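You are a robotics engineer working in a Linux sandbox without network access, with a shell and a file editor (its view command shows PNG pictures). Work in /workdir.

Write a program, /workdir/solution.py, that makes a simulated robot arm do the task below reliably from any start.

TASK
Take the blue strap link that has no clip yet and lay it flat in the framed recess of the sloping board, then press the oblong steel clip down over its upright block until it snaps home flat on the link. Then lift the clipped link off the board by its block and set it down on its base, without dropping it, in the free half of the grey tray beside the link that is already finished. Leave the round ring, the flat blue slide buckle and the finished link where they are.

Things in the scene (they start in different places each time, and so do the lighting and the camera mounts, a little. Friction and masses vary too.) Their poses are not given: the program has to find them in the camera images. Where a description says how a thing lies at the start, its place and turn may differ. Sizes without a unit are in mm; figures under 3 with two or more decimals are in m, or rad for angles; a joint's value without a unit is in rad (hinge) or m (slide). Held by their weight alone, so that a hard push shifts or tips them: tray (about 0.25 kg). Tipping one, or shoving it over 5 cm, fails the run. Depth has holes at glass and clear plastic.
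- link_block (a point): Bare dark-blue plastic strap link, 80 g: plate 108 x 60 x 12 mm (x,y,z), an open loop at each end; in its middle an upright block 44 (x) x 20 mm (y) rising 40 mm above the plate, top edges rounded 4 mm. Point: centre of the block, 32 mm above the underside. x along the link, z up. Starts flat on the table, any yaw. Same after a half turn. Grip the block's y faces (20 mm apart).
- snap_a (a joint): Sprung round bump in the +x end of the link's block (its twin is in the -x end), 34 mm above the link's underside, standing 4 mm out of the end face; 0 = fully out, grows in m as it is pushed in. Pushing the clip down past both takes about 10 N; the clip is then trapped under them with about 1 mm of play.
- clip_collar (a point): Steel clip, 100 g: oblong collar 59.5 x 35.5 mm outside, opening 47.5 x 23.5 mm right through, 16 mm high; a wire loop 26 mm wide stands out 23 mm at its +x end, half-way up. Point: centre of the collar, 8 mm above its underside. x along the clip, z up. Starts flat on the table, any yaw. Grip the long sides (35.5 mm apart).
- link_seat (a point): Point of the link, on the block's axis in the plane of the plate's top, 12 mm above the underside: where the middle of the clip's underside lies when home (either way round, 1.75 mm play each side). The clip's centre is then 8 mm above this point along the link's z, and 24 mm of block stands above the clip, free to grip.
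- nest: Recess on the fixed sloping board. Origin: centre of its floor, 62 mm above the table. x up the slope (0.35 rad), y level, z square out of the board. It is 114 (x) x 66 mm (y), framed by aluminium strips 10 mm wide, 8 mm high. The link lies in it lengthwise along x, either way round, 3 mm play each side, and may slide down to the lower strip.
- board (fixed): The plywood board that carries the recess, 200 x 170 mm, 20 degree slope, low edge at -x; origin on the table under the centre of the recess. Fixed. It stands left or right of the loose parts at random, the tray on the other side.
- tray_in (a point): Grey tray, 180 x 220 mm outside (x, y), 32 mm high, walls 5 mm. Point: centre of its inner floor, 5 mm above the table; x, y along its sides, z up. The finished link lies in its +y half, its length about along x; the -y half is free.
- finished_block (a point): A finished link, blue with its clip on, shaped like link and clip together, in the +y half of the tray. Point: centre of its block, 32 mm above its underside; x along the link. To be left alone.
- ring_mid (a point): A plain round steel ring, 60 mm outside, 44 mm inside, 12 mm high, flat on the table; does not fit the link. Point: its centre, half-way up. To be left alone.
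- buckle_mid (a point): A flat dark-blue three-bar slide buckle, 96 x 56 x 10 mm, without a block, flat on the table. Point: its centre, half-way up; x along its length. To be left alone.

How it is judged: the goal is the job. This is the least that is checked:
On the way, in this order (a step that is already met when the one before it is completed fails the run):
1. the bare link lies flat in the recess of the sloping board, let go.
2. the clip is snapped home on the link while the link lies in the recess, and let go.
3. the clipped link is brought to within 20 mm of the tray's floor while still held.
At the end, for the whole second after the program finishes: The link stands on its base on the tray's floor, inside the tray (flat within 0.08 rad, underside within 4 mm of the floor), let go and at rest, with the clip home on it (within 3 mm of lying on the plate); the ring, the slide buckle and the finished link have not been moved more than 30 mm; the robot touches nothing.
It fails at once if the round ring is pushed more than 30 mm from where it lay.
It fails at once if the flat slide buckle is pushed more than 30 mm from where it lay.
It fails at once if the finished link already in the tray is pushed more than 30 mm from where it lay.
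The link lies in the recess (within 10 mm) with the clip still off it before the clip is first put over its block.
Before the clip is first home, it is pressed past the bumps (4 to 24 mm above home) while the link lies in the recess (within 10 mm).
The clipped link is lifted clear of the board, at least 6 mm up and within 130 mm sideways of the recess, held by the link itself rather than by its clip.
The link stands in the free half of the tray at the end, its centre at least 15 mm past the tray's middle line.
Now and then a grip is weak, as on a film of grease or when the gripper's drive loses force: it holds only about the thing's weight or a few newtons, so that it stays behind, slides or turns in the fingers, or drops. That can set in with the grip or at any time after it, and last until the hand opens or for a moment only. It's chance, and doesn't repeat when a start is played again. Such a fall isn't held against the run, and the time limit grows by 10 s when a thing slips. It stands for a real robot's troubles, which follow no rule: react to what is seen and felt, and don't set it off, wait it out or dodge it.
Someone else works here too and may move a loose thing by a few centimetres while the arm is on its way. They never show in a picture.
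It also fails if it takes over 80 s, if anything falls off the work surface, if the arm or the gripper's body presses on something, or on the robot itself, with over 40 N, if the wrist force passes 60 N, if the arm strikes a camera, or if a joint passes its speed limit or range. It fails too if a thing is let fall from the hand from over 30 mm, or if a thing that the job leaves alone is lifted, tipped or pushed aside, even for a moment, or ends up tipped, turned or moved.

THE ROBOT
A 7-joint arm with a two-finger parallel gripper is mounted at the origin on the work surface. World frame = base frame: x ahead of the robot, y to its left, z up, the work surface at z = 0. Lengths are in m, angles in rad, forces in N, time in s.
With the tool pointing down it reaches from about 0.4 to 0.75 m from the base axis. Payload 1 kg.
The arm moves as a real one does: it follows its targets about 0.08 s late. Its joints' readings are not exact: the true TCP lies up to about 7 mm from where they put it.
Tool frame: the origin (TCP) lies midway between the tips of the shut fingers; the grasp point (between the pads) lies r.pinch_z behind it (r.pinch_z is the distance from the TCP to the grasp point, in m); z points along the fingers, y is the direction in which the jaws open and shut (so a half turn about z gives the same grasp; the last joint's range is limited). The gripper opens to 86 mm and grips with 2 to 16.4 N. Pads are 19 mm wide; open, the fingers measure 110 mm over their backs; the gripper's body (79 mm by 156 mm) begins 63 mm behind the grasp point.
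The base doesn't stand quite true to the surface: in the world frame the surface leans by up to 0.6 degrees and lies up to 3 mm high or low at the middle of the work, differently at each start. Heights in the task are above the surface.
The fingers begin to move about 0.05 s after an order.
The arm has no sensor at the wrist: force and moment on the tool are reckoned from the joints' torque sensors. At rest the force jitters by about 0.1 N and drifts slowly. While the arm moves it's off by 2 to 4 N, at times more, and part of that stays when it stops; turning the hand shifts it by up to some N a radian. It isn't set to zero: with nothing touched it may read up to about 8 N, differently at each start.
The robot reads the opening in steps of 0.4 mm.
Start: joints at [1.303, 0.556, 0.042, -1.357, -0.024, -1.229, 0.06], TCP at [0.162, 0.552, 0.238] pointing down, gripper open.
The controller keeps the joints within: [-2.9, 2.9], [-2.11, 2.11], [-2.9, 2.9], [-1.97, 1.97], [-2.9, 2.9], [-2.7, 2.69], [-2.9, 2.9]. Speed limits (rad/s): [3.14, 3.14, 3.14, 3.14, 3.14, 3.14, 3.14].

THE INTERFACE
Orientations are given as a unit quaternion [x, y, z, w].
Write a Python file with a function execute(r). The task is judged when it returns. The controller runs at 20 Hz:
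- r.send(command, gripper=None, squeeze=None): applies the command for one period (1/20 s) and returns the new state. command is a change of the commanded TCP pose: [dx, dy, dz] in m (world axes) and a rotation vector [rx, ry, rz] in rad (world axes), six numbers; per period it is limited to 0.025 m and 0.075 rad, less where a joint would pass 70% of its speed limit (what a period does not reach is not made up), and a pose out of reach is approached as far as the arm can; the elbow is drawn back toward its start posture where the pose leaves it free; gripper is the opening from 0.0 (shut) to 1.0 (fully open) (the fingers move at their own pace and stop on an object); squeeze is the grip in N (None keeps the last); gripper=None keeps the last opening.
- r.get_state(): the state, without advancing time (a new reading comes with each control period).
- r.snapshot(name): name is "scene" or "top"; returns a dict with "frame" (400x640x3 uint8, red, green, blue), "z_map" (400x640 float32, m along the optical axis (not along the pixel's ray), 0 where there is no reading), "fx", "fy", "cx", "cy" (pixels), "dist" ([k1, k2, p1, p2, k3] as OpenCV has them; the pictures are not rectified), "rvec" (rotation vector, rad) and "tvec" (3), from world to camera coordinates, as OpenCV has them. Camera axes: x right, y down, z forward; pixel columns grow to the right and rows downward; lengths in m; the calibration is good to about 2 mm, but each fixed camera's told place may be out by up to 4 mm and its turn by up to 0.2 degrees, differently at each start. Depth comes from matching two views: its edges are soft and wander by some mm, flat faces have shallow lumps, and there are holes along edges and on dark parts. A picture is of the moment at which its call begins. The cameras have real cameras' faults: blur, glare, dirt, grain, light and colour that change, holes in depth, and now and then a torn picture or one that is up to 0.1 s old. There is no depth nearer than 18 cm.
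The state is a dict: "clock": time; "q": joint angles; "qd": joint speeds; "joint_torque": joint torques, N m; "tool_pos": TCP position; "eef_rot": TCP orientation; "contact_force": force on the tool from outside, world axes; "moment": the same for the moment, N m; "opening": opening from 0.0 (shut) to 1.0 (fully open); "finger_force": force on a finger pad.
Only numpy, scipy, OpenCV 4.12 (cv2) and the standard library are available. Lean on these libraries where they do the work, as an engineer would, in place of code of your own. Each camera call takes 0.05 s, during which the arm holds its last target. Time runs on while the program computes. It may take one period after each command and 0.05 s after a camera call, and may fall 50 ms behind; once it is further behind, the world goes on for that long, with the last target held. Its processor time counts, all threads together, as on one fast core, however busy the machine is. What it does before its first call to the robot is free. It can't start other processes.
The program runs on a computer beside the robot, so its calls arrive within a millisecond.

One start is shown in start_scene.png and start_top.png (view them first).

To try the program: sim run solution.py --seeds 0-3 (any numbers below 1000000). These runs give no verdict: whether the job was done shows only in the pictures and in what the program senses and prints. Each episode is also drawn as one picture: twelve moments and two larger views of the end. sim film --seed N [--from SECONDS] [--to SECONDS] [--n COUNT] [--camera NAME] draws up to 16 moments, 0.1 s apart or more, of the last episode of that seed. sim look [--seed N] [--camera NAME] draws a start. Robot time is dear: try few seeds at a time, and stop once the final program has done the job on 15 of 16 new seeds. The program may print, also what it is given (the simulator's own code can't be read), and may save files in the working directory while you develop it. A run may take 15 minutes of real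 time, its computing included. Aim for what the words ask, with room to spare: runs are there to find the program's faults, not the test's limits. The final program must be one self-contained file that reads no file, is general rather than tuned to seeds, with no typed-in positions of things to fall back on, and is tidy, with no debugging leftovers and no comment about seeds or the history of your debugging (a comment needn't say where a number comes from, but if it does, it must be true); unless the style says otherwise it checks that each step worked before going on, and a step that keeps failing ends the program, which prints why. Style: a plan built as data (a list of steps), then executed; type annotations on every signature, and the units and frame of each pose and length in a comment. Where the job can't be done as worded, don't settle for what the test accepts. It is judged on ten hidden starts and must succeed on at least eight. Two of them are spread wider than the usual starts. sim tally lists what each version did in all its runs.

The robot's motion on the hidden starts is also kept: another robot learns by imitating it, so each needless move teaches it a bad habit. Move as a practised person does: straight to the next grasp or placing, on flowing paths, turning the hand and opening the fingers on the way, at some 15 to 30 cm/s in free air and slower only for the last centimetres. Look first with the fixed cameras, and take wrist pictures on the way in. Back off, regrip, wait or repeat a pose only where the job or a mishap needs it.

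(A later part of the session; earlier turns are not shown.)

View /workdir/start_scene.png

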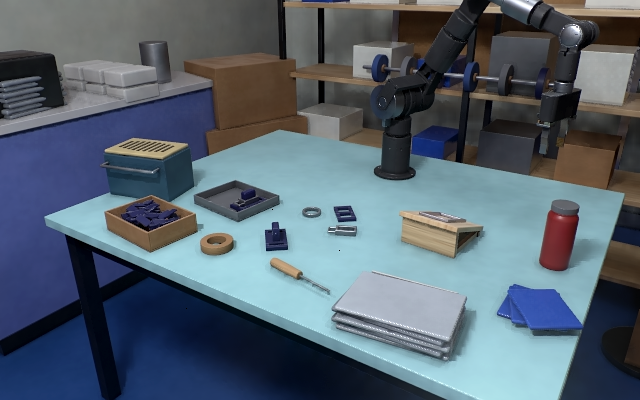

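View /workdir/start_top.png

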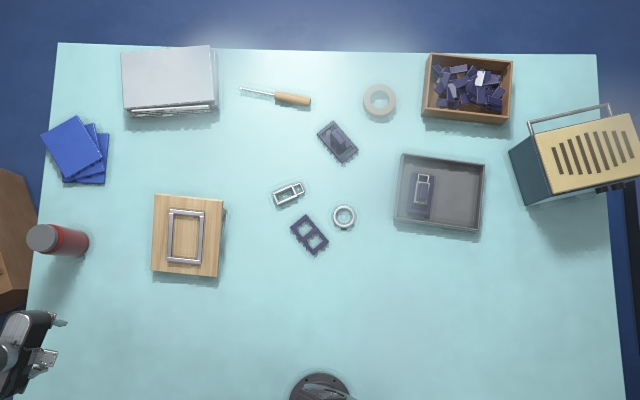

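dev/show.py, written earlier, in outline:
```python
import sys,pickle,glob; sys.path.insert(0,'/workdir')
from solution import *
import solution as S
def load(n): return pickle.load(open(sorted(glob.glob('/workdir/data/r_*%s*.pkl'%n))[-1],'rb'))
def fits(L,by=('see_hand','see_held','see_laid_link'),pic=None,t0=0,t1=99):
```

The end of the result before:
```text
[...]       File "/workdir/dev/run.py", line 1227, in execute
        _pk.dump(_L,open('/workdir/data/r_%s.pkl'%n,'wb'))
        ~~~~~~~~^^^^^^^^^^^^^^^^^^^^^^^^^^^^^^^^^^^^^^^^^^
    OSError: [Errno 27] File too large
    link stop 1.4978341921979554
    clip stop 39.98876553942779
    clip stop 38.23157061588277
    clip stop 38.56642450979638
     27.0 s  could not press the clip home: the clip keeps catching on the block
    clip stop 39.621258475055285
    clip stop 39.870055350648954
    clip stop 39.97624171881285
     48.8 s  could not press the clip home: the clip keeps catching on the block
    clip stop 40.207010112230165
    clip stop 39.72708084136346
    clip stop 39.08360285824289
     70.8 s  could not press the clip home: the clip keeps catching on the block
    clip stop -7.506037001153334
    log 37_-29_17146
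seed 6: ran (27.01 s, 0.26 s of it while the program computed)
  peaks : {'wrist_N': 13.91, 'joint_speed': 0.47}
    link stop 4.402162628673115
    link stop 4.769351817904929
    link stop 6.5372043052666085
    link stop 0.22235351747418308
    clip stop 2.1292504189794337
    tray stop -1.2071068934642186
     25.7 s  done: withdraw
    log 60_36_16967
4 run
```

```bash
cd /workdir; ls -la data/r_*; rm data/r_37_-29*; sim film --seed 5 --from 7 --to 20 --n 16; python3 dev/show.py 16967 fits; python3 dev/show.py 16967 trace 5.5 11 2
```

View /workdir/pics/fit.png

```text
-rw-r--r-- 1 agent agent 67108864 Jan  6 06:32 data/r_37_-29_17146.pkl
-rw-r--r-- 1 agent agent 34431045 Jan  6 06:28 data/r_42_-32_16938.pkl
-rw-r--r-- 1 agent agent 48724741 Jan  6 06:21 data/r_42_-33_16479.pkl
-rw-r--r-- 1 agent agent 43443013 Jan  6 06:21 data/r_48_42_16502.pkl
-rw-r--r-- 1 agent agent 34473145 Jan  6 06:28 data/r_55_41_16937.pkl
-rw-r--r-- 1 agent agent 56016758 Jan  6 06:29 data/r_60_36_16967.pkl
picture: /workdir/pics/part_0_5.png
3.20 see_hand HAND ['s', 't'] sup 0.70 d [ 0.6 -0.1 -2.5  0.  -0.   0. ] at [426.6 168.1  36.5] nest off [0. 0. 0.]
5.75 see_hand HAND ['s', 't'] sup 0.74 d [-0.3 -0.7  2.   0.  -0.   0. ] at [583.6 364.4 114.9] nest off [ 4.4 -1.1  4.7]
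5.75 see_held LINK ['s', 't'] sup 0.48 d [ 0.3  0.3  1.7  0.  -2.5  1. ] at [593.2 363.6  87.5] nest [  0.7  -1.   23.3 -10.2 -10.3   2.7]
5.75 see_held LINK ['s', 't'] sup 0.46 d [ 1.  -0.3 -0.7  0.  -1.2  0.7] at [593.2 364.5  88.4] nest [  1.   -0.1  24.2 -10.2  -9.    2.4]
6.85 see_hand HAND ['s', 't'] sup 0.58 d [ 0.3  0.4  1.6 -0.  -0.  -0. ] at [591.9 365.6  95.9] nest off [ 2.6 -0.9  4.6]
6.85 see_held LINK ['s', 't'] sup 0.37 d [ 1.   0.4  1.1 -0.  -9.1  1.2] at [602.5 365.4  70. ] nest [  3.4   1.5   3.8  -3.3 -19.2   4.1]
6.85 see_held LINK ['s', 't'] sup 0.49 d [ 1.4  0.7  0.4  0.  16.1  0.9] at [604.1 364.   67.1] nest [   4.1    0.3    0.5   -3.3 -154.     4. ]
7.35 see_hand HAND ['s', 't'] sup 0.64 d [-0.3  0.1 -2.5  0.   0.   0. ] at [589.7 364.6 112.3] nest off [ 2.3 -1.2  2.7]
7.35 see_held LINK ['s', 't'] sup 0.39 d [-0.  -0.2  3.5  0.  -6.4  0.1] at [600.8 362.8  86.9] nest [   7.7   -1.2   20.2   -4.2 -156.9    1. ]
7.35 see_held LINK ['s', 't'] sup 0.49 d [ 0.6  0.5  0.4  0.  -7.1  1.4] at [599.3 365.2  91.7] nest [  7.8   1.1  25.3  -3.9 -77.6   2.1]
8.60 see_hand HAND ['s', 't'] sup 0.63 d [ 0.1  0.4 -0.9 -0.  -0.  -0. ] at [591.1 364.2  92.8] nest off [ 3.2 -1.6 -1.5]
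8.60 see_held LINK ['s', 't'] sup 0.47 d [ 1.4 -1.5  0.9  0.  -1.9 -0.5] at [599.4 363.4  72.6] nest [ 1.5 -0.7  7.3 -3.8 -7.5  1.4]
8.60 see_held LINK ['s', 't'] sup 0.58 d [ 0.9 -0.5 -0.2 -0.  -1.8 -0.2] at [601.1 362.8  69.2] nest [  2.   -1.2   3.4  -4.  -87.4   1.8]
9.05 see_hand HAND ['s', 't'] sup 0.67 d [-0.3  0.5 -2.7 -0.  -0.   0. ] at [587.1 365.  106.9] nest off [ 3.  -1.3  0.2]
9.05 see_held LINK ['s', 't'] sup 0.46 d [ 0.7  0.4  1.2  0.  -1.2  0.5] at [597.4 364.1  84.6] nest [  3.6  -0.2  19.3  -3.  -86.3   1.9]
9.05 see_held LINK ['s', 't'] sup 0.44 d [ 0.8  0.1 -0.1 -0.   7.3  0.6] at [597.3 365.3  85.4] nest [  3.8   1.   20.1  -3.  -77.9   2. ]
9.90 see_hand HAND ['s', 't'] sup 0.60 d [ 0.3 -0.7 -1.2 -0.   0.  -0. ] at [595.  369.   97.7] nest off [ 3.2 -1.2 -1.6]
9.90 see_held LINK ['s', 't'] sup 0.48 d [-0.   0.4  0.3  0.   1.8  0.4] at [602.5 368.8  74.7] nest [ 4.8  4.9  8.3  0.7 -7.3  0.8]
9.90 see_held LINK ['s', 't'] sup 0.49 d [ 2.1  0.3  0.2 -0.  10.7  0.4] at [602.2 368.7  75. ] nest [4.6 4.8 8.7 0.7 1.6 0.8]
10.35 see_hand HAND ['s', 't'] sup 0.59 d [-0.1 -1.1 -2.  -0.   0.  -0. ] at [588.2 364.1 108.2] nest off [ 3.4 -1.  -0. ]
10.35 see_held LINK ['s', 't'] sup 0.49 d [ 0.1  0.   0.4  0.  -0.4  0.6] at [595.6 363.8  85.6] nest [ 2.3 -0.6 20.8 -0.7 -4.1  0.2]
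10.35 see_held LINK ['s', 't'] sup 0.46 d [ 0.4 -0.6  0.7 -0.   3.6  0.4] at [595.7 364.7  85.8] nest [ 2.4  0.3 21.  -0.7 -0.1 -0.1]
14.35 see_hand HAND ['s', 't'] sup 0.76 d [-0.3 -1.3  0.1  0.  -0.  -0. ] at [536.5 -39.1   9.7] nest off [ 3.8 -1.2  2.9]
14.35 see_laid_link LINK ['s', 't'] sup 0.49 d [-2.3 -0.5 -1.1  6.2 -0.3 16.9] at [598.6 363.6  63.4] nest [-2.3 -0.5 -1.1  6.2 -0.3 16.9]
17.06 see_hand HAND ['s', 't'] sup 0.69 d [-0.5 -0.7  1.9 -0.  -0.   0. ] at [574.5 365.7 131. ] nest off [ 3.  -1.2  0.6]
17.06 see_held CLIP ['s', 't'] sup 0.30 d [ 0.4  0.2  1.2 -0.  -3.4  0.1] at [576.1 365.8 127.4] nest [-2.1 -0.1 66.7 -1.5 -2.6 20. ]
17.06 see_held CLIP ['s', 't'] sup 0.38 d [ 4.1  0.7  0.4 -0.  61.3  0.2] at [583.1 365.9 129.2] nest [  5.1   0.4  66.1  -0.6 -97.9  20.1]
5.55 hand [ -0.   -1.6  56.7 -12.3  -4.5   3.9] err [-0.9 -1.6  3.8] F [ 3.  -3.7  1. ] gap 20.1 ff 16.4
5.65 hand [  1.7  -1.8  52.  -11.7  -5.8   1.3] err [ 0.9 -1.8  1.3] F [ 4.  -3.5  0. ] gap 20.1 ff 16.4
5.85 hand [ 1.4  0.2 50.4 -9.  -9.   2.8] err [1.6 0.3 1.3] F [ 2.6 -2.7  0.6] gap 20.1 ff 16.4
5.95 hand [ 2.1  1.1 47.3 -7.3 -9.   3.4] err [1.6 1.3 1.8] F [ 2.7 -1.8 -0.2] gap 20.1 ff 16.4
6.05 hand [  3.9   0.8  44.2  -5.7 -10.2   1.5] err [3.4 1.1 2.1] F [ 3.  -1.1  0.5] gap 20.1 ff 16.4
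6.15 hand [ 3.7  0.4 41.3 -5.7 -9.6  1.2] err [3.2 0.7 0.8] F [ 4.2 -0.9  1.1] gap 20.1 ff 16.4
6.25 hand [ 1.1 -0.8 39.4 -7.9 -4.6  0.9] err [ 0.6 -0.5 -0.7] F [ 3.5 -1.7  0.8] gap 20.1 ff 16.4
6.35 hand [ 2.7  0.2 40.5 -4.7 -8.4  1. ] err [2.2 0.5 2.9] F [ 3.5 -1.8  1. ] gap 20.1 ff 16.4
6.45 hand [ 3.1  0.6 38.1 -3.7 -9.2  0.8] err [2.6 0.8 3.9] F [ 2.6 -2.9  0.9] gap 20.1 ff 16.4
6.55 hand [ 3.4  0.5 36.4 -3.4 -9.6  0.4] err [2.9 0.8 4.7] F [ 1.3 -3.   4.1] gap 20.1 ff 16.4
6.65 hand [  4.    1.2  34.7  -2.3 -11.    1. ] err [3.4 1.5 4.6] F [ 1.1 -2.4  5.7] gap 20.1 ff 16.4
6.75 hand [ 3.1  1.3 33.5 -3.4 -9.6  1.5] err [ 2.6  1.6 -0.9] F [ 1.8 -2.1 10.1] gap 20.1 ff 16.4
6.95 hand [ 0.4 -1.3 32.2 -7.9 -5.5  1.3] err [-0.2 -0.9 -4.3] F [ 3.7 -1.8  0.1] gap 20.1 ff 16.4
7.05 hand [ 0.4 -2.  37.4 -9.9 -1.2  0.4] err [-2.6 -2.2 -7.8] F [ 1.  -2.4  0.5] gap 20.1 ff 16.4
7.15 hand [ 4.6 -1.5 47.7 -6.8 -5.8 -1. ] err [ 0.3 -2.  -2.2] F [ 3.1 -3.4  1.7] gap 20.1 ff 16.4
7.25 hand [ 6.4 -0.3 52.1 -4.1 -7.2 -1.6] err [ 1.8 -0.8  1.1] F [ 3.5 -2.7  1.7] gap 20.1 ff 16.4
7.45 hand [ 5.   0.3 47.3 -4.5 -4.9 -0.9] err [3.1 0.8 2.7] F [ 3.1 -3.   1.4] gap 20.1 ff 16.4
7.55 hand [  5.7   2.3  45.8   1.  -11.6  -1.1] err [6.8 3.8 4.7] F [ 5.  -2.5  1.7] gap 20.1 ff 16.4
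7.65 hand [-0.2  0.3 41.2 -2.3 -4.6 -1.2] err [1.3 1.8 3.6] F [ 3.4 -2.4  1.1] gap 20.1 ff 16.4
7.75 hand [ 0.7 -0.5 39.2 -0.7 -6.7 -2.6] err [2.2 1.1 4.4] F [ 3.6 -1.9  0.9] gap 20.1 ff 16.4
7.85 hand [ 2.4 -1.4 37.6 -0.5 -9.  -4.4] err [3.9 0.1 3.6] F [ 3.3 -1.4  1.1] gap 20.1 ff 16.4
7.95 hand [ 0.6 -1.5 35.8 -1.7 -5.8 -3.7] err [2.1 0.  2. ] F [ 3.2 -2.1  1.8] gap 20.1 ff 16.4
8.05 hand [-0.4 -0.8 34.7 -2.  -4.6 -2. ] err [1.  0.7 0.9] F [ 2.9 -2.2  1.7] gap 20.1 ff 16.4
8.15 hand [-1.  -1.4 33.4 -3.8 -3.2 -1.7] err [0.4 0.1 0.4] F [ 2.2 -2.9  1.9] gap 20.1 ff 16.4
8.25 hand [-0.7 -1.5 32.1 -3.4 -3.8 -2.1] err [0.8 0.1 2.4] F [ 2.9 -2.7  0.9] gap 20.1 ff 16.4
8.35 hand [ 0.1 -1.1 29.1 -2.4 -5.3 -2.2] err [1.5 0.4 3. ] F [ 3.  -1.8  1.3] gap 20.1 ff 16.4
8.45 hand [ 0.1 -0.9 27.5 -3.3 -5.3 -1.6] err [1.6 0.6 2.8] F [ 1.3 -2.5 10.7] gap 20.1 ff 16.4
8.65 hand [ 0.4 -0.6 29.1 -4.4 -6.2 -1.2] err [ 1.4  0.5 -2. ] F [ 1.5 -2.2 12.7] gap 20.1 ff 16.4
8.75 hand [-0.2 -0.8 29.2 -5.  -4.1  0. ] err [-0.5 -0.4 -9.1] F [ 3.9 -0.8  2.1] gap 20.1 ff 16.4
8.85 hand [ -3.4  -2.7  34.8 -11.2   6.2  -1. ] err [-4.7 -3.  -9.3] F [ 1.3 -4.1  1. ] gap 20.1 ff 16.4
8.95 hand [ 1.7  0.1 44.7 -2.8 -3.7 -1.2] err [ 0.1 -0.3 -0.9] F [ 3.6 -0.6  1.9] gap 20.1 ff 16.4
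9.15 hand [ 1.1 -0.2 44.2 -3.5 -1.6 -3. ] err [ 0.1 -1.7  2.6] F [ 3.  -1.7  0.5] gap 20.1 ff 16.4
9.25 hand [ 1.3  1.2 43.7 -2.2 -1.7 -4.1] err [ 0.5 -1.4  5.6] F [ 2.8 -3.1  0.7] gap 20.1 ff 16.4
9.35 hand [ 3.6  3.7 41.4  2.3 -6.9 -3.9] err [2.8 1.2 5.2] F [ 3.9 -3.2  0.5] gap 20.1 ff 16.4
9.45 hand [ 1.7  2.5 37.  -1.9 -2.3 -3.8] err [ 0.9 -0.   1.3] F [ 3.2 -4.4 -0.3] gap 20.1 ff 16.4
9.55 hand [ 2.7  3.5 36.  -0.4 -4.7 -3.1] err [1.9 1.  2.9] F [ 3.9 -3.5  1.6] gap 20.1 ff 16.4
9.65 hand [ 3.5  4.1 34.   0.5 -6.6 -2.2] err [2.7 1.6 4.4] F [ 4.4 -3.5  5.6] gap 20.1 ff 16.4
9.75 hand [ 4.9  4.1 31.   1.5 -8.8 -4.1] err [4.1 1.5 4. ] F [ 2.1 -2.2 26.9] gap 20.1 ff 16.5
9.95 hand [ 5.5  4.5 32.5 -0.1 -9.  -3.1] err [ 4.1  2.  -1.9] F [ 4.6 -3.4  7.6] gap 20.1 ff 16.4
10.05 hand [ 2.3  3.3 32.7 -2.2 -3.1 -1.8] err [ 1.2  2.5 -7.9] F [ 4.3 -0.2  1.6] gap 20.1 ff 16.4
10.15 hand [-2.7 -1.3 37.1 -8.4  6.6 -2.6] err [-3.6 -1.1 -6.7] F [ 1.9 -3.1  1.3] gap 20.1 ff 16.4
10.25 hand [ 3.4 -0.7 44.7 -1.5 -5.3 -4.5] err [ 2.5 -0.4  0.5] F [ 4.3 -3.   1. ] gap 20.1 ff 16.4
10.45 hand [ 0.1 -0.  44.2 -1.  -1.2 -2.2] err [-0.5  1.7  3. ] F [ 2.2 -2.8  1.3] gap 20.1 ff 16.4
10.55 hand [ 1.2 -1.5 42.9 -0.3 -2.6 -3.4] err [0.5 1.3 5.2] F [ 2.7 -2.4  1.6] gap 20.1 ff 16.4
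10.65 hand [ 3.5 -2.9 41.   1.2 -5.7 -6.2] err [ 2.8 -0.1  5.6] F [ 2.6 -3.2  2.4] gap 20.1 ff 16.4
10.75 hand [ 2.5 -2.9 37.6  0.2 -3.7 -5.8] err [ 1.8 -0.1  2.6] F [ 1.5 -3.   2.3] gap 20.1 ff 16.4
10.85 hand [ 0.5 -2.4 35.2 -0.9 -0.8 -3.9] err [-0.2  0.4  1.2] F [ 2.7 -2.6  1.6] gap 20.1 ff 16.4
10.95 hand [ 1.2 -2.  33.7 -0.2 -2.7 -3.4] err [0.5 0.8 3. ] F [ 1.8 -2.8  1.7] gap 20.1 ff 16.4
```

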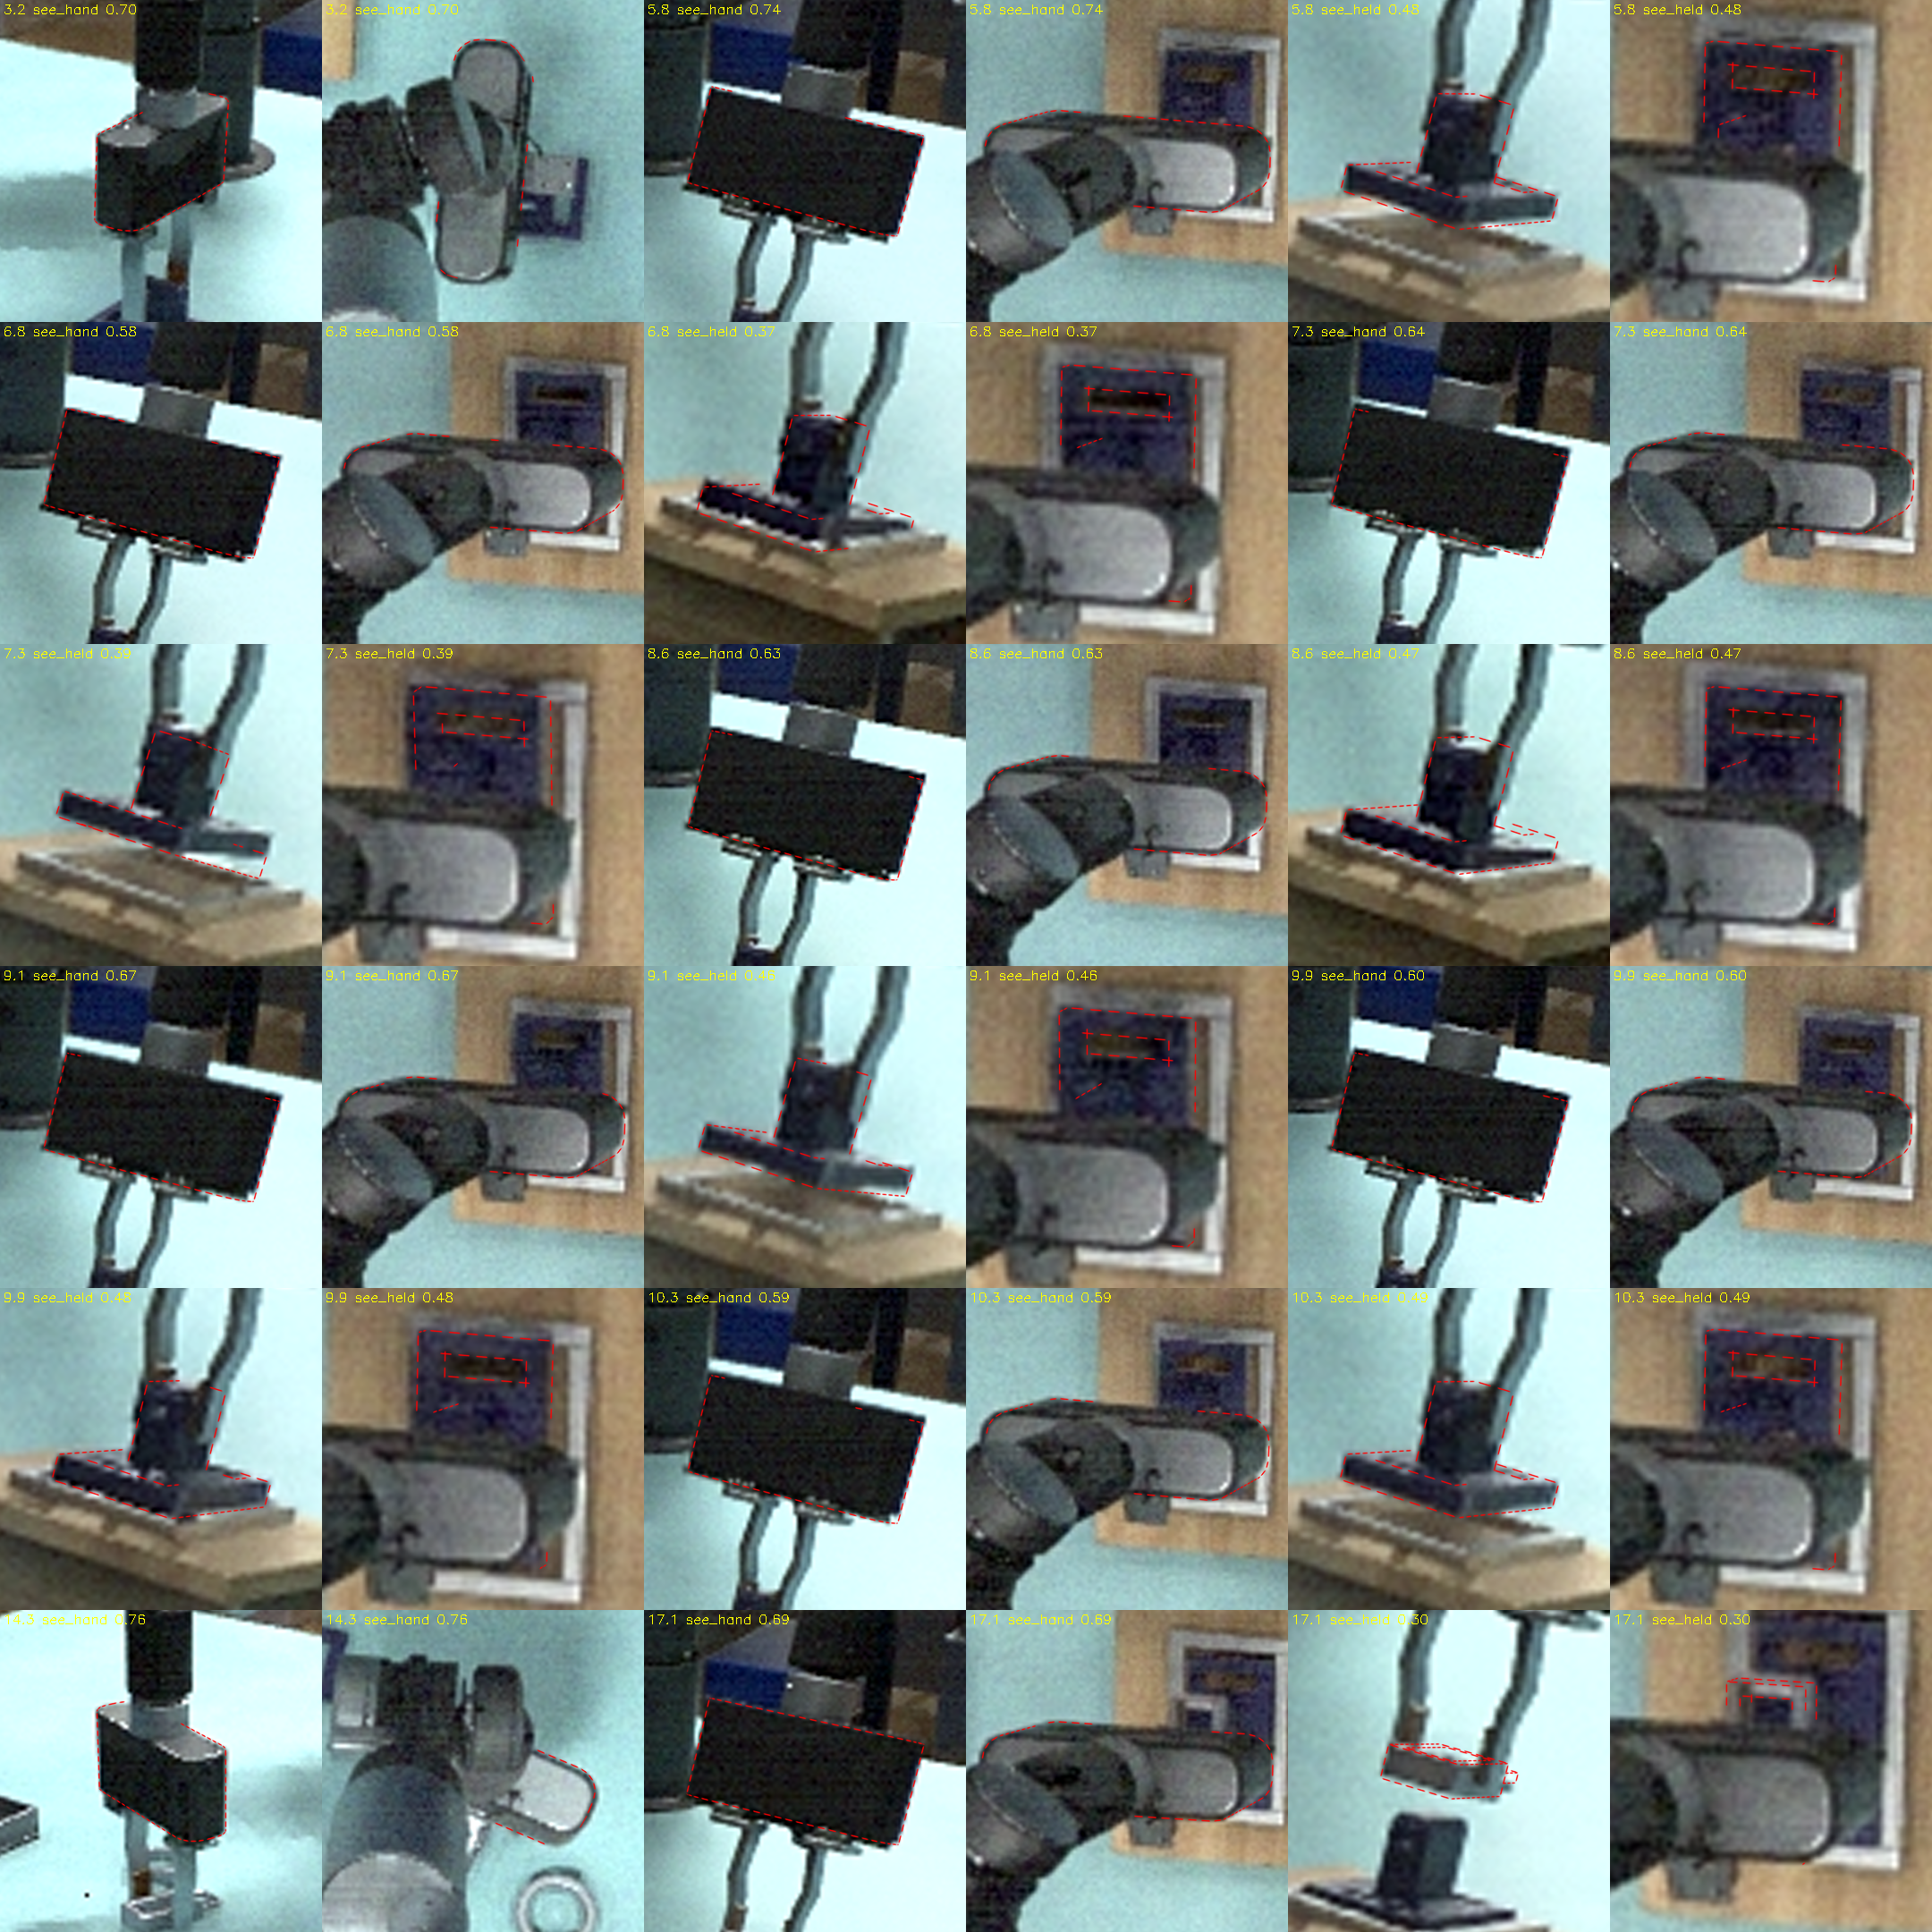

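```bash
cd /workdir; cat > dev/t7.py <<'E'
from show import *
L=load(sys.argv[1]); a,b=map(float,sys.argv[2:4]); N=L['nest']; lg=L['log']; u=np.cumsum([l['order'] for l in lg],0)
for k in range(1,len(lg)-1):
    l=lg[k]
    if a<l['clock']<b:
        h=hand_of(l); aim=lg[k+1]['aim']
        print('%.2f'%l['clock'],'ord',l['order'][:3]@N[:3,:3]*1e3,'err',mm(h,aim)[:3],'dq',(l['q']-lg[k-1]['q'])*1e3,'tq',l['joint_torque'][:6])
E
python3 dev/t7.py 16967 5.2 6.8; python3 dev/t7.py 16967 16.7 19.2
```

View /workdir/pics/part_0_5.png

```text
5.25 ord [ 5.3  7.3 -1.5] err [-10.3  -8.1   1.5] dq [ 10.   21.5 -12.   36.7   0.2 -16.1  63.7] tq [  1.8 -23.9  -8.1  10.3  -0.8  -0.4]
5.30 ord [ 4.6  5.9 -2.4] err [-9.8 -5.2  2.3] dq [  5.1  19.3  -5.4  33.7  -3.6 -15.2  51.4] tq [  1.1 -26.4  -9.3  10.5  -1.1   0.1]
5.35 ord [ 3.7  4.3 -3.5] err [-8.8 -3.1  3.5] dq [  0.1  16.2  -0.7  28.5  -6.4 -12.4  39.1] tq [ -4.5 -26.7  -8.2   9.9  -1.1   0.3]
5.40 ord [ 2.4  2.5 -4.3] err [-6.2 -1.9  5.3] dq [-2.  13.7 -0.3 22.3 -7.7 -7.5 28.2] tq [ -5.1 -28.3  -1.9   9.4  -0.9  -0.1]
5.45 ord [ 1.   0.9 -4.3] err [-3.  -0.7  6.7] dq [-4.1 10.1  2.1 15.1 -7.9 -2.5 18.8] tq [ -4.5 -28.6  -0.2   9.1  -0.6   0. ]
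5.50 ord [ 0.1  0.2 -3.6] err [-1.  -0.3  6.3] dq [-6.5  7.   6.3  7.9 -7.8  0.6 12.1] tq [ -2.9 -28.   -0.3   9.5  -0.5   1.6]
5.55 ord [-0.1  0.2 -2. ] err [-0.9 -1.6  3.8] dq [-6.8  4.5  8.   0.8 -7.7  2.6  7.7] tq [ -1.3 -29.7  -0.5  11.5  -0.4   1.6]
5.60 ord [-0.1  0.4 -1.4] err [-0.7 -2.4  1.7] dq [-6.2  2.2  8.3 -0.8 -7.5  4.1  5.8] tq [ -0.6 -30.2  -0.6  10.4  -0.4   1.4]
5.65 ord [-0.1  0.5 -0.8] err [ 0.9 -1.8  1.3] dq [-4.7 -0.3  7.3  0.5 -7.9  5.1  5. ] tq [ -0.3 -32.6  -0.3   9.9  -0.2   1.2]
5.80 ord [-0.3  0.  -0.7] err [ 1.1 -1.  -0.1] dq [ -5.   -0.   10.   -0.5 -10.9   4.8   7. ] tq [ -3.2 -37.1  -0.5  10.2  -1.1   1.8]
5.85 ord [ 0.2  0.  -1.4] err [1.6 0.3 1.3] dq [-1.6 -0.7  4.1  1.  -5.4  2.5  3.1] tq [ -3.6 -41.2  -0.4   9.4  -0.8   1.3]
5.90 ord [ 0.2 -0.2 -1.7] err [2.4 1.7 2.2] dq [-3.3 -0.3  6.4  0.9 -7.   4.6  3.8] tq [ -3.7 -42.   -0.5   8.3  -0.6   0.8]
5.95 ord [-0.2 -0.3 -1.7] err [1.6 1.3 1.8] dq [-4.6  0.6  7.4 -1.1 -6.3  1.3  3.9] tq [ -3.2 -43.   -1.1   7.1  -0.9   1.1]
6.00 ord [-0.2 -0.1 -1.7] err [1.7 0.8 1.4] dq [-5.3  0.6  7.3 -0.6 -6.3  2.2  4. ] tq [ -2.3 -44.7  -1.7   5.7  -1.1   1.5]
6.05 ord [-0.1 -0.1 -1.6] err [3.4 1.1 2.1] dq [-4.6 -0.5  6.1  0.2 -7.   4.7  4.1] tq [ -2.1 -46.   -1.2   4.6  -1.    1. ]
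6.10 ord [-0.4 -0.1 -1. ] err [4.3 1.2 2.2] dq [-3.5 -0.6  5.6 -0.9 -6.9  3.9  4.1] tq [ -2.2 -48.1  -0.2   4.   -0.7   1.1]
6.15 ord [-0.4 -0.1 -0.6] err [3.2 0.7 0.8] dq [-3.   0.1  6.4 -2.9 -6.   2.3  4.1] tq [ -2.1 -48.7  -0.6   3.9  -0.7   0.7]
6.20 ord [-0.2 -0.  -0.3] err [ 1.2 -0.3 -0.5] dq [-2.6 -0.8  6.3 -4.1 -5.8  0.5  4.2] tq [ -1.8 -50.6  -0.7   5.3  -0.6   1.2]
6.25 ord [ 0.1  0.1 -0. ] err [ 0.6 -0.5 -0.7] dq [-2.1 -2.1  5.4 -3.  -6.4  1.4  4.2] tq [ -2.4 -49.7  -0.8   5.1  -0.7   1.1]
6.30 ord [ 0.2  0.1 -0.9] err [ 1.2 -0.1  0.7] dq [-1.9 -2.9  4.8 -1.5 -6.6  2.1  4.1] tq [ -2.7 -47.3  -0.6   4.8  -0.7   1. ]
6.35 ord [ 0.1  0.  -1.7] err [2.2 0.5 2.9] dq [-2.1 -2.5  4.5 -0.7 -6.6  2.3  4.2] tq [ -3.  -45.   -0.2   4.5  -0.7   1.1]
6.40 ord [-0.  -0.  -1.8] err [2.9 1.  4. ] dq [-2.7 -0.7  5.1 -0.5 -6.2  3.2  4.1] tq [ -3.  -45.4  -0.3   5.   -0.8   1.4]
6.45 ord [-0.1 -0.1 -1.8] err [2.6 0.8 3.9] dq [-3.3  0.7  5.7 -1.5 -5.8  2.8  4. ] tq [ -2.3 -42.2  -0.2   5.4  -0.6   1.5]
6.50 ord [-0.1 -0.  -1.8] err [1.9 0.3 4.1] dq [-3.2  0.2  5.6 -2.1 -5.6  1.7  3.3] tq [ -2.3 -39.2  -0.6   5.9  -0.8   1.7]
6.55 ord [ 0.   0.  -0.8] err [2.9 0.8 4.7] dq [-2.3 -1.3  4.3 -0.4 -6.5  2.9  4.8] tq [ -3.3 -38.1  -0.1   5.4  -0.8   1.7]
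6.60 ord [-0.1 -0.  -0.8] err [4.  1.5 4.9] dq [-2.5 -0.2  4.3  0.6 -6.1  3.2  3.9] tq [ -3.2 -38.3   0.4   3.7  -0.5   1.2]
6.65 ord [-0.2 -0.1 -0.8] err [3.4 1.5 4.6] dq [-2.1  0.   4.8 -1.4 -5.1  1.4  3.5] tq [ -3.6 -38.3  -0.    4.4  -0.8   1.5]
6.70 ord [-0.1 -0.1 -0.8] err [2.6 1.5 4. ] dq [-2.   0.2  4.9 -1.7 -5.4  1.3  4.1] tq [ -3.5 -37.8   0.3   4.2  -0.4   1.3]
6.75 ord [ 0.  -0.1  5. ] err [ 2.6  1.6 -0.9] dq [-1.5 -1.3  3.7 -0.7 -5.5 -0.   3.6] tq [ -3.1 -48.4   0.4   3.3  -0.5   0.9]
16.71 ord [-0.1  2.5 -5. ] err [ 2.1 -5.8  8.5] dq [ 2.9 11.1  0.1 12.8 -3.5 -1.1  6. ] tq [  3.6 -18.1   2.8  10.2  -0.    0.3]
16.76 ord [-0.4  1.  -4.4] err [ 2.2 -3.9  7.4] dq [-0.1 12.6  1.5  8.7 -2.6  0.9  3.8] tq [  2.1 -22.5   1.7  10.3  -0.5   1.6]
16.81 ord [-0.3  0.4 -3.2] err [ 0.4 -3.7  4.1] dq [-1.2 11.8  1.1  2.2 -1.2  3.7  2.1] tq [ -1.6 -27.    1.8  12.1  -0.7   1.8]
16.86 ord [-0.   0.4 -1.1] err [-1.8 -3.5  0. ] dq [-0.5  8.9  1.2 -0.5 -0.5  4.5  1. ] tq [ -1.4 -30.4   1.8  13.2  -0.8   1.9]
16.91 ord [ 0.3  0.4 -0.8] err [-3.1 -2.2 -1.4] dq [ 0.2  4.6  1.5  0.  -0.4  3.9  0.6] tq [ -2.2 -29.6   1.2  13.3  -0.8   1.4]
16.96 ord [ 0.4  0.2 -0. ] err [-2.4 -0.7 -1.3] dq [ 0.1  1.1  0.9  1.3 -0.8  3.3  0.4] tq [ -3.3 -26.9   1.   12.5  -0.9   1.5]
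17.11 ord [-0.3 -0.3 -0.8] err [1.4 0.1 0.3] dq [-2.4 -0.3 -0.2  3.9 -1.7  3.3  0.4] tq [ -2.  -24.6   1.8  11.1  -0.6   1.3]
17.16 ord [-0.4 -0.3 -1.5] err [1.4 0.2 1.4] dq [-0.5  0.3  0.3 -0.5  0.3  0.6  0.2] tq [ -2.5 -22.5   2.1  10.   -0.8   1.4]
17.21 ord [-0.4 -0.3 -1.5] err [2.6 0.8 2.6] dq [-0.6  0.6 -0.1  0.6 -0.2  2.9  0.4] tq [ -2.8 -22.4   2.5   8.8  -0.9   1.3]
17.26 ord [-0.4 -0.3 -1.6] err [3.6 1.2 3.1] dq [-1.3  1.5  0.5  0.4 -0.8  3.8  0.4] tq [ -2.6 -21.9   1.5   7.5  -0.8   1.2]
17.31 ord [-0.4 -0.2 -1.7] err [3.1 0.8 2.8] dq [-1.2  2.6  0.6 -0.6 -0.2  1.7  0.4] tq [ -2.5 -23.    1.4   6.5  -1.    1.4]
17.36 ord [-0.3 -0.1 -1.6] err [2.6 0.7 2.3] dq [-1.1  3.   0.7 -0.2 -0.2  2.1  0.3] tq [ -2.4 -23.9   1.4   5.1  -0.8   1.2]
17.41 ord [-0.2 -0.1 -1.5] err [2.5 0.9 2. ] dq [-0.8  2.7  0.7  0.1 -0.6  3.   0.3] tq [ -2.4 -23.9   1.5   4.8  -0.7   1.2]
17.46 ord [-0.2 -0.1 -1.4] err [2.  0.6 1.8] dq [-0.7  2.3  0.5 -1.  -0.5  2.1  0.3] tq [ -2.7 -23.5   1.4   5.   -0.8   1.3]
17.51 ord [-0.1 -0.1 -0.7] err [ 1.2 -0.1  0.7] dq [-0.9  2.4  0.3 -1.4 -0.3  1.8  0.4] tq [ -2.4 -24.5   1.7   5.3  -0.7   1.3]
17.56 ord [ 0.   0.1 -0.3] err [ 0.2 -0.6 -0.1] dq [-0.5  1.3  0.5 -0.9  0.3 -0.2  0.3] tq [ -2.6 -24.9   1.2   5.5  -1.1   1.7]
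17.61 ord [ 0.2  0.1 -1.1] err [-0.5 -0.6  0.6] dq [ 0.3  0.5  0.3 -1.  -0.3  0.6  0.2] tq [ -3.7 -22.8   1.1   6.1  -1.3   1.7]
17.66 ord [ 0.2  0.1 -1.5] err [-0.4 -0.2  1.3] dq [-0.3  1.2  0.5 -0.3 -0.9  2.8  0.4] tq [ -3.8 -22.3   1.    5.8  -1.1   1.5]
17.71 ord [ 0.1  0.  -1.5] err [0.3 0.  1.4] dq [-1.1  2.2  0.3  0.3 -1.   3.6  0.4] tq [ -3.4 -23.2   1.    6.1  -1.    1.4]
17.76 ord [ 0.1 -0.  -1.5] err [ 0.4 -0.7  1. ] dq [-1.5  2.8  0.  -0.2 -0.7  2.3  0.3] tq [ -3.  -23.7   1.2   6.2  -1.1   1.6]
17.81 ord [ 0.   0.1 -1.5] err [ 0.4 -1.5  0.6] dq [-1.5  2.9  0.1 -0.1 -0.6  1.9  0.3] tq [ -2.2 -24.7   1.6   6.5  -0.9   1.5]
17.86 ord [ 0.   0.1 -1.5] err [ 0.4 -1.9  0.4] dq [-1.2  2.6  0.2  0.  -0.5  2.2  0.3] tq [ -2.1 -24.7   1.6   6.7  -0.8   1.4]
17.91 ord [ 0.   0.1 -1.5] err [ 0.3 -1.8  0.3] dq [-0.8  2.4  0.5  0.2 -0.5  2.6  0.3] tq [ -2.3 -24.    1.7   6.7  -0.7   1.3]
17.96 ord [ 0.   0.1 -1.5] err [ 0.3 -1.5  0.4] dq [-0.6  2.4  0.5  0.2 -0.5  2.7  0.3] tq [ -2.6 -24.4   1.4   7.6  -0.9   1.3]
18.01 ord [ 0.   0.1 -1.5] err [-0.2 -1.5  0.6] dq [-0.6  2.   0.6  0.2  0.1  0.8  0.3] tq [ -2.8 -24.    1.3   8.4  -1.1   1.8]
18.06 ord [ 0.1  0.  -1.8] err [-1.1 -1.4  1.1] dq [ 0.1  1.8  0.5 -0.5  0.2  1.   0.3] tq [ -3.7 -22.    1.3   9.   -1.2   2.1]
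18.11 ord [ 0.1  0.  -1.8] err [-1.  -0.7  0.9] dq [-0.6  3.3  0.6  0.5 -1.   4.2  0.4] tq [ -3.9 -23.7   0.9   9.7  -1.    1.7]
18.16 ord [ 0.1 -0.  -1.8] err [-0.8 -0.7  1. ] dq [-1.1  2.7  0.3  0.2 -0.6  3.4  0.2] tq [ -3.4 -23.4   1.1  10.7  -1.1   1.9]
18.21 ord [ 0.1 -0.  -1.8] err [-0.4 -0.7  1.5] dq [-0.6  2.1 -0.1  0.4 -1.   2.4  0.2] tq [ -4.3 -20.7   1.3  10.6  -0.8   1.6]
18.26 ord [ 0.  -0.  -1.8] err [-0.1 -0.8  1.4] dq [-1.2  3.   0.1  0.3 -0.7  3.7  0.4] tq [ -4.  -20.9   1.5  10.9  -0.8   1.6]
18.31 ord [-0.  -0.  -1.8] err [ 0.2 -1.1  0.8] dq [-1.8  3.8  0.4  0.9 -0.2  3.1  0.3] tq [ -3.1 -22.6   1.6  10.9  -0.7   1.6]
18.36 ord [-0.   0.  -1.8] err [ 0.3 -1.5  0.5] dq [-1.5  3.4  0.2  0.8 -0.4  1.9  0.3] tq [ -2.6 -23.7   1.7  11.4  -0.8   1.7]
18.41 ord [-0.   0.1 -1.8] err [ 0.5 -1.8  0.6] dq [-1.1  3.   0.1  0.9 -0.4  1.8  0.7] tq [ -2.9 -22.8   1.7  10.5  -0.6   1.3]
18.46 ord [-0.1  0.1 -1.8] err [ 0.6 -1.7  0.6] dq [-1.   2.9  0.3  1.  -0.4  2.2 -0.1] tq [ -2.6 -23.2   1.8  10.9  -0.6   1.5]
18.51 ord [-0.1  0.  -1.8] err [ 0.7 -1.7  0.7] dq [-0.9  3.   0.2  0.8 -0.5  2.3 -0. ] tq [ -2.6 -23.1   1.9  10.9  -0.6   1.5]
18.56 ord [-0.1  0.  -1.8] err [ 0.8 -1.6  0.7] dq [-0.9  2.9  0.2  0.8 -0.4  2.5  0.6] tq [ -2.2 -23.1   2.3  10.9  -0.4   1.5]
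18.61 ord [-0.1  0.  -1.8] err [ 0.9 -1.5  0.7] dq [-1.   3.1  0.3  0.7 -0.1  2.9  0.3] tq [ -2.5 -23.7   1.8  11.1  -0.8   1.5]
18.66 ord [-0.   0.  -1.8] err [ 0.4 -1.5  0.4] dq [-0.8  3.2  0.5  0.3 -0.   2.1  0.2] tq [ -2.3 -24.5   1.6  11.4  -0.8   1.5]
18.71 ord [ 0.   0.  -1.8] err [-0.7 -1.7 -0.1] dq [-0.6  3.4  0.7 -0.3  0.3  1.6  0.4] tq [ -1.9 -25.4   1.8  11.7  -0.6   1.4]
18.76 ord [ 0.1  0.  -1.8] err [-0.9 -1.6  0.3] dq [-0.4  2.8  0.2  1.2 -0.5  0.8 -0. ] tq [ -2.4 -25.5   1.9  11.6  -0.6   1.9]
18.81 ord [ 0.1  0.  -0.8] err [-0.6 -1.5  0.6] dq [-0.   1.1 -0.3  0.9 -0.4  0.6 -0.3] tq [ -2.9 -22.6   2.1  11.6  -0.6   2.3]
18.86 ord [ 0.1 -0.  -0.8] err [-0.  -1.1  0.2] dq [-0.7  2.1  0.1  0.8 -0.9  3.1  0.4] tq [ -2.7 -23.8   2.   11.9  -0.6   2.3]
18.91 ord [-0.  -0.  -0.7] err [ 0.3 -1.   0.3] dq [-0.6  0.9  0.1  0.7  0.3  1.1  0.7] tq [ -2.5 -23.4   2.   11.3  -0.7   2.3]
18.96 ord [-0.  -0.  -0.7] err [ 0.5 -0.9  0.9] dq [ 0.4  0.5 -0.3  0.7 -0.5 -0.2  0.3] tq [ -3.7 -21.3   2.1  11.1  -0.8   2.6]
19.01 ord [-0.  -0.  -0.7] err [ 0.5 -0.8  1.6] dq [-0.   0.1 -0.   0.3  0.3 -0.3 -0.1] tq [ -3.8 -19.8   2.2  11.2  -0.9   2.7]
19.06 ord [-0.  -0.   2.6] err [ 0.5 -0.9 -1. ] dq [ 0.1  0.1 -0.1  0.2 -0.2 -0.3  0.2] tq [ -2.8 -25.9   2.1  10.7  -0.8   2.5]
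19.11 ord [-0. -0. -0.] err [ 0.5 -0.8 -1. ] dq [-0.1 -0.1  0.1 -0.   0.2  0.  -0.1] tq [ -1.8 -32.5   2.   10.   -0.8   1.9]
19.16 ord [-0. -0. -0.] err [ 1.6  0.6 -2.5] dq [-1.3  2.5  0.9  1.2 -0.5  6.9  0.4] tq [ -2.6 -30.7   1.6   9.1  -0.7   0.8]
```

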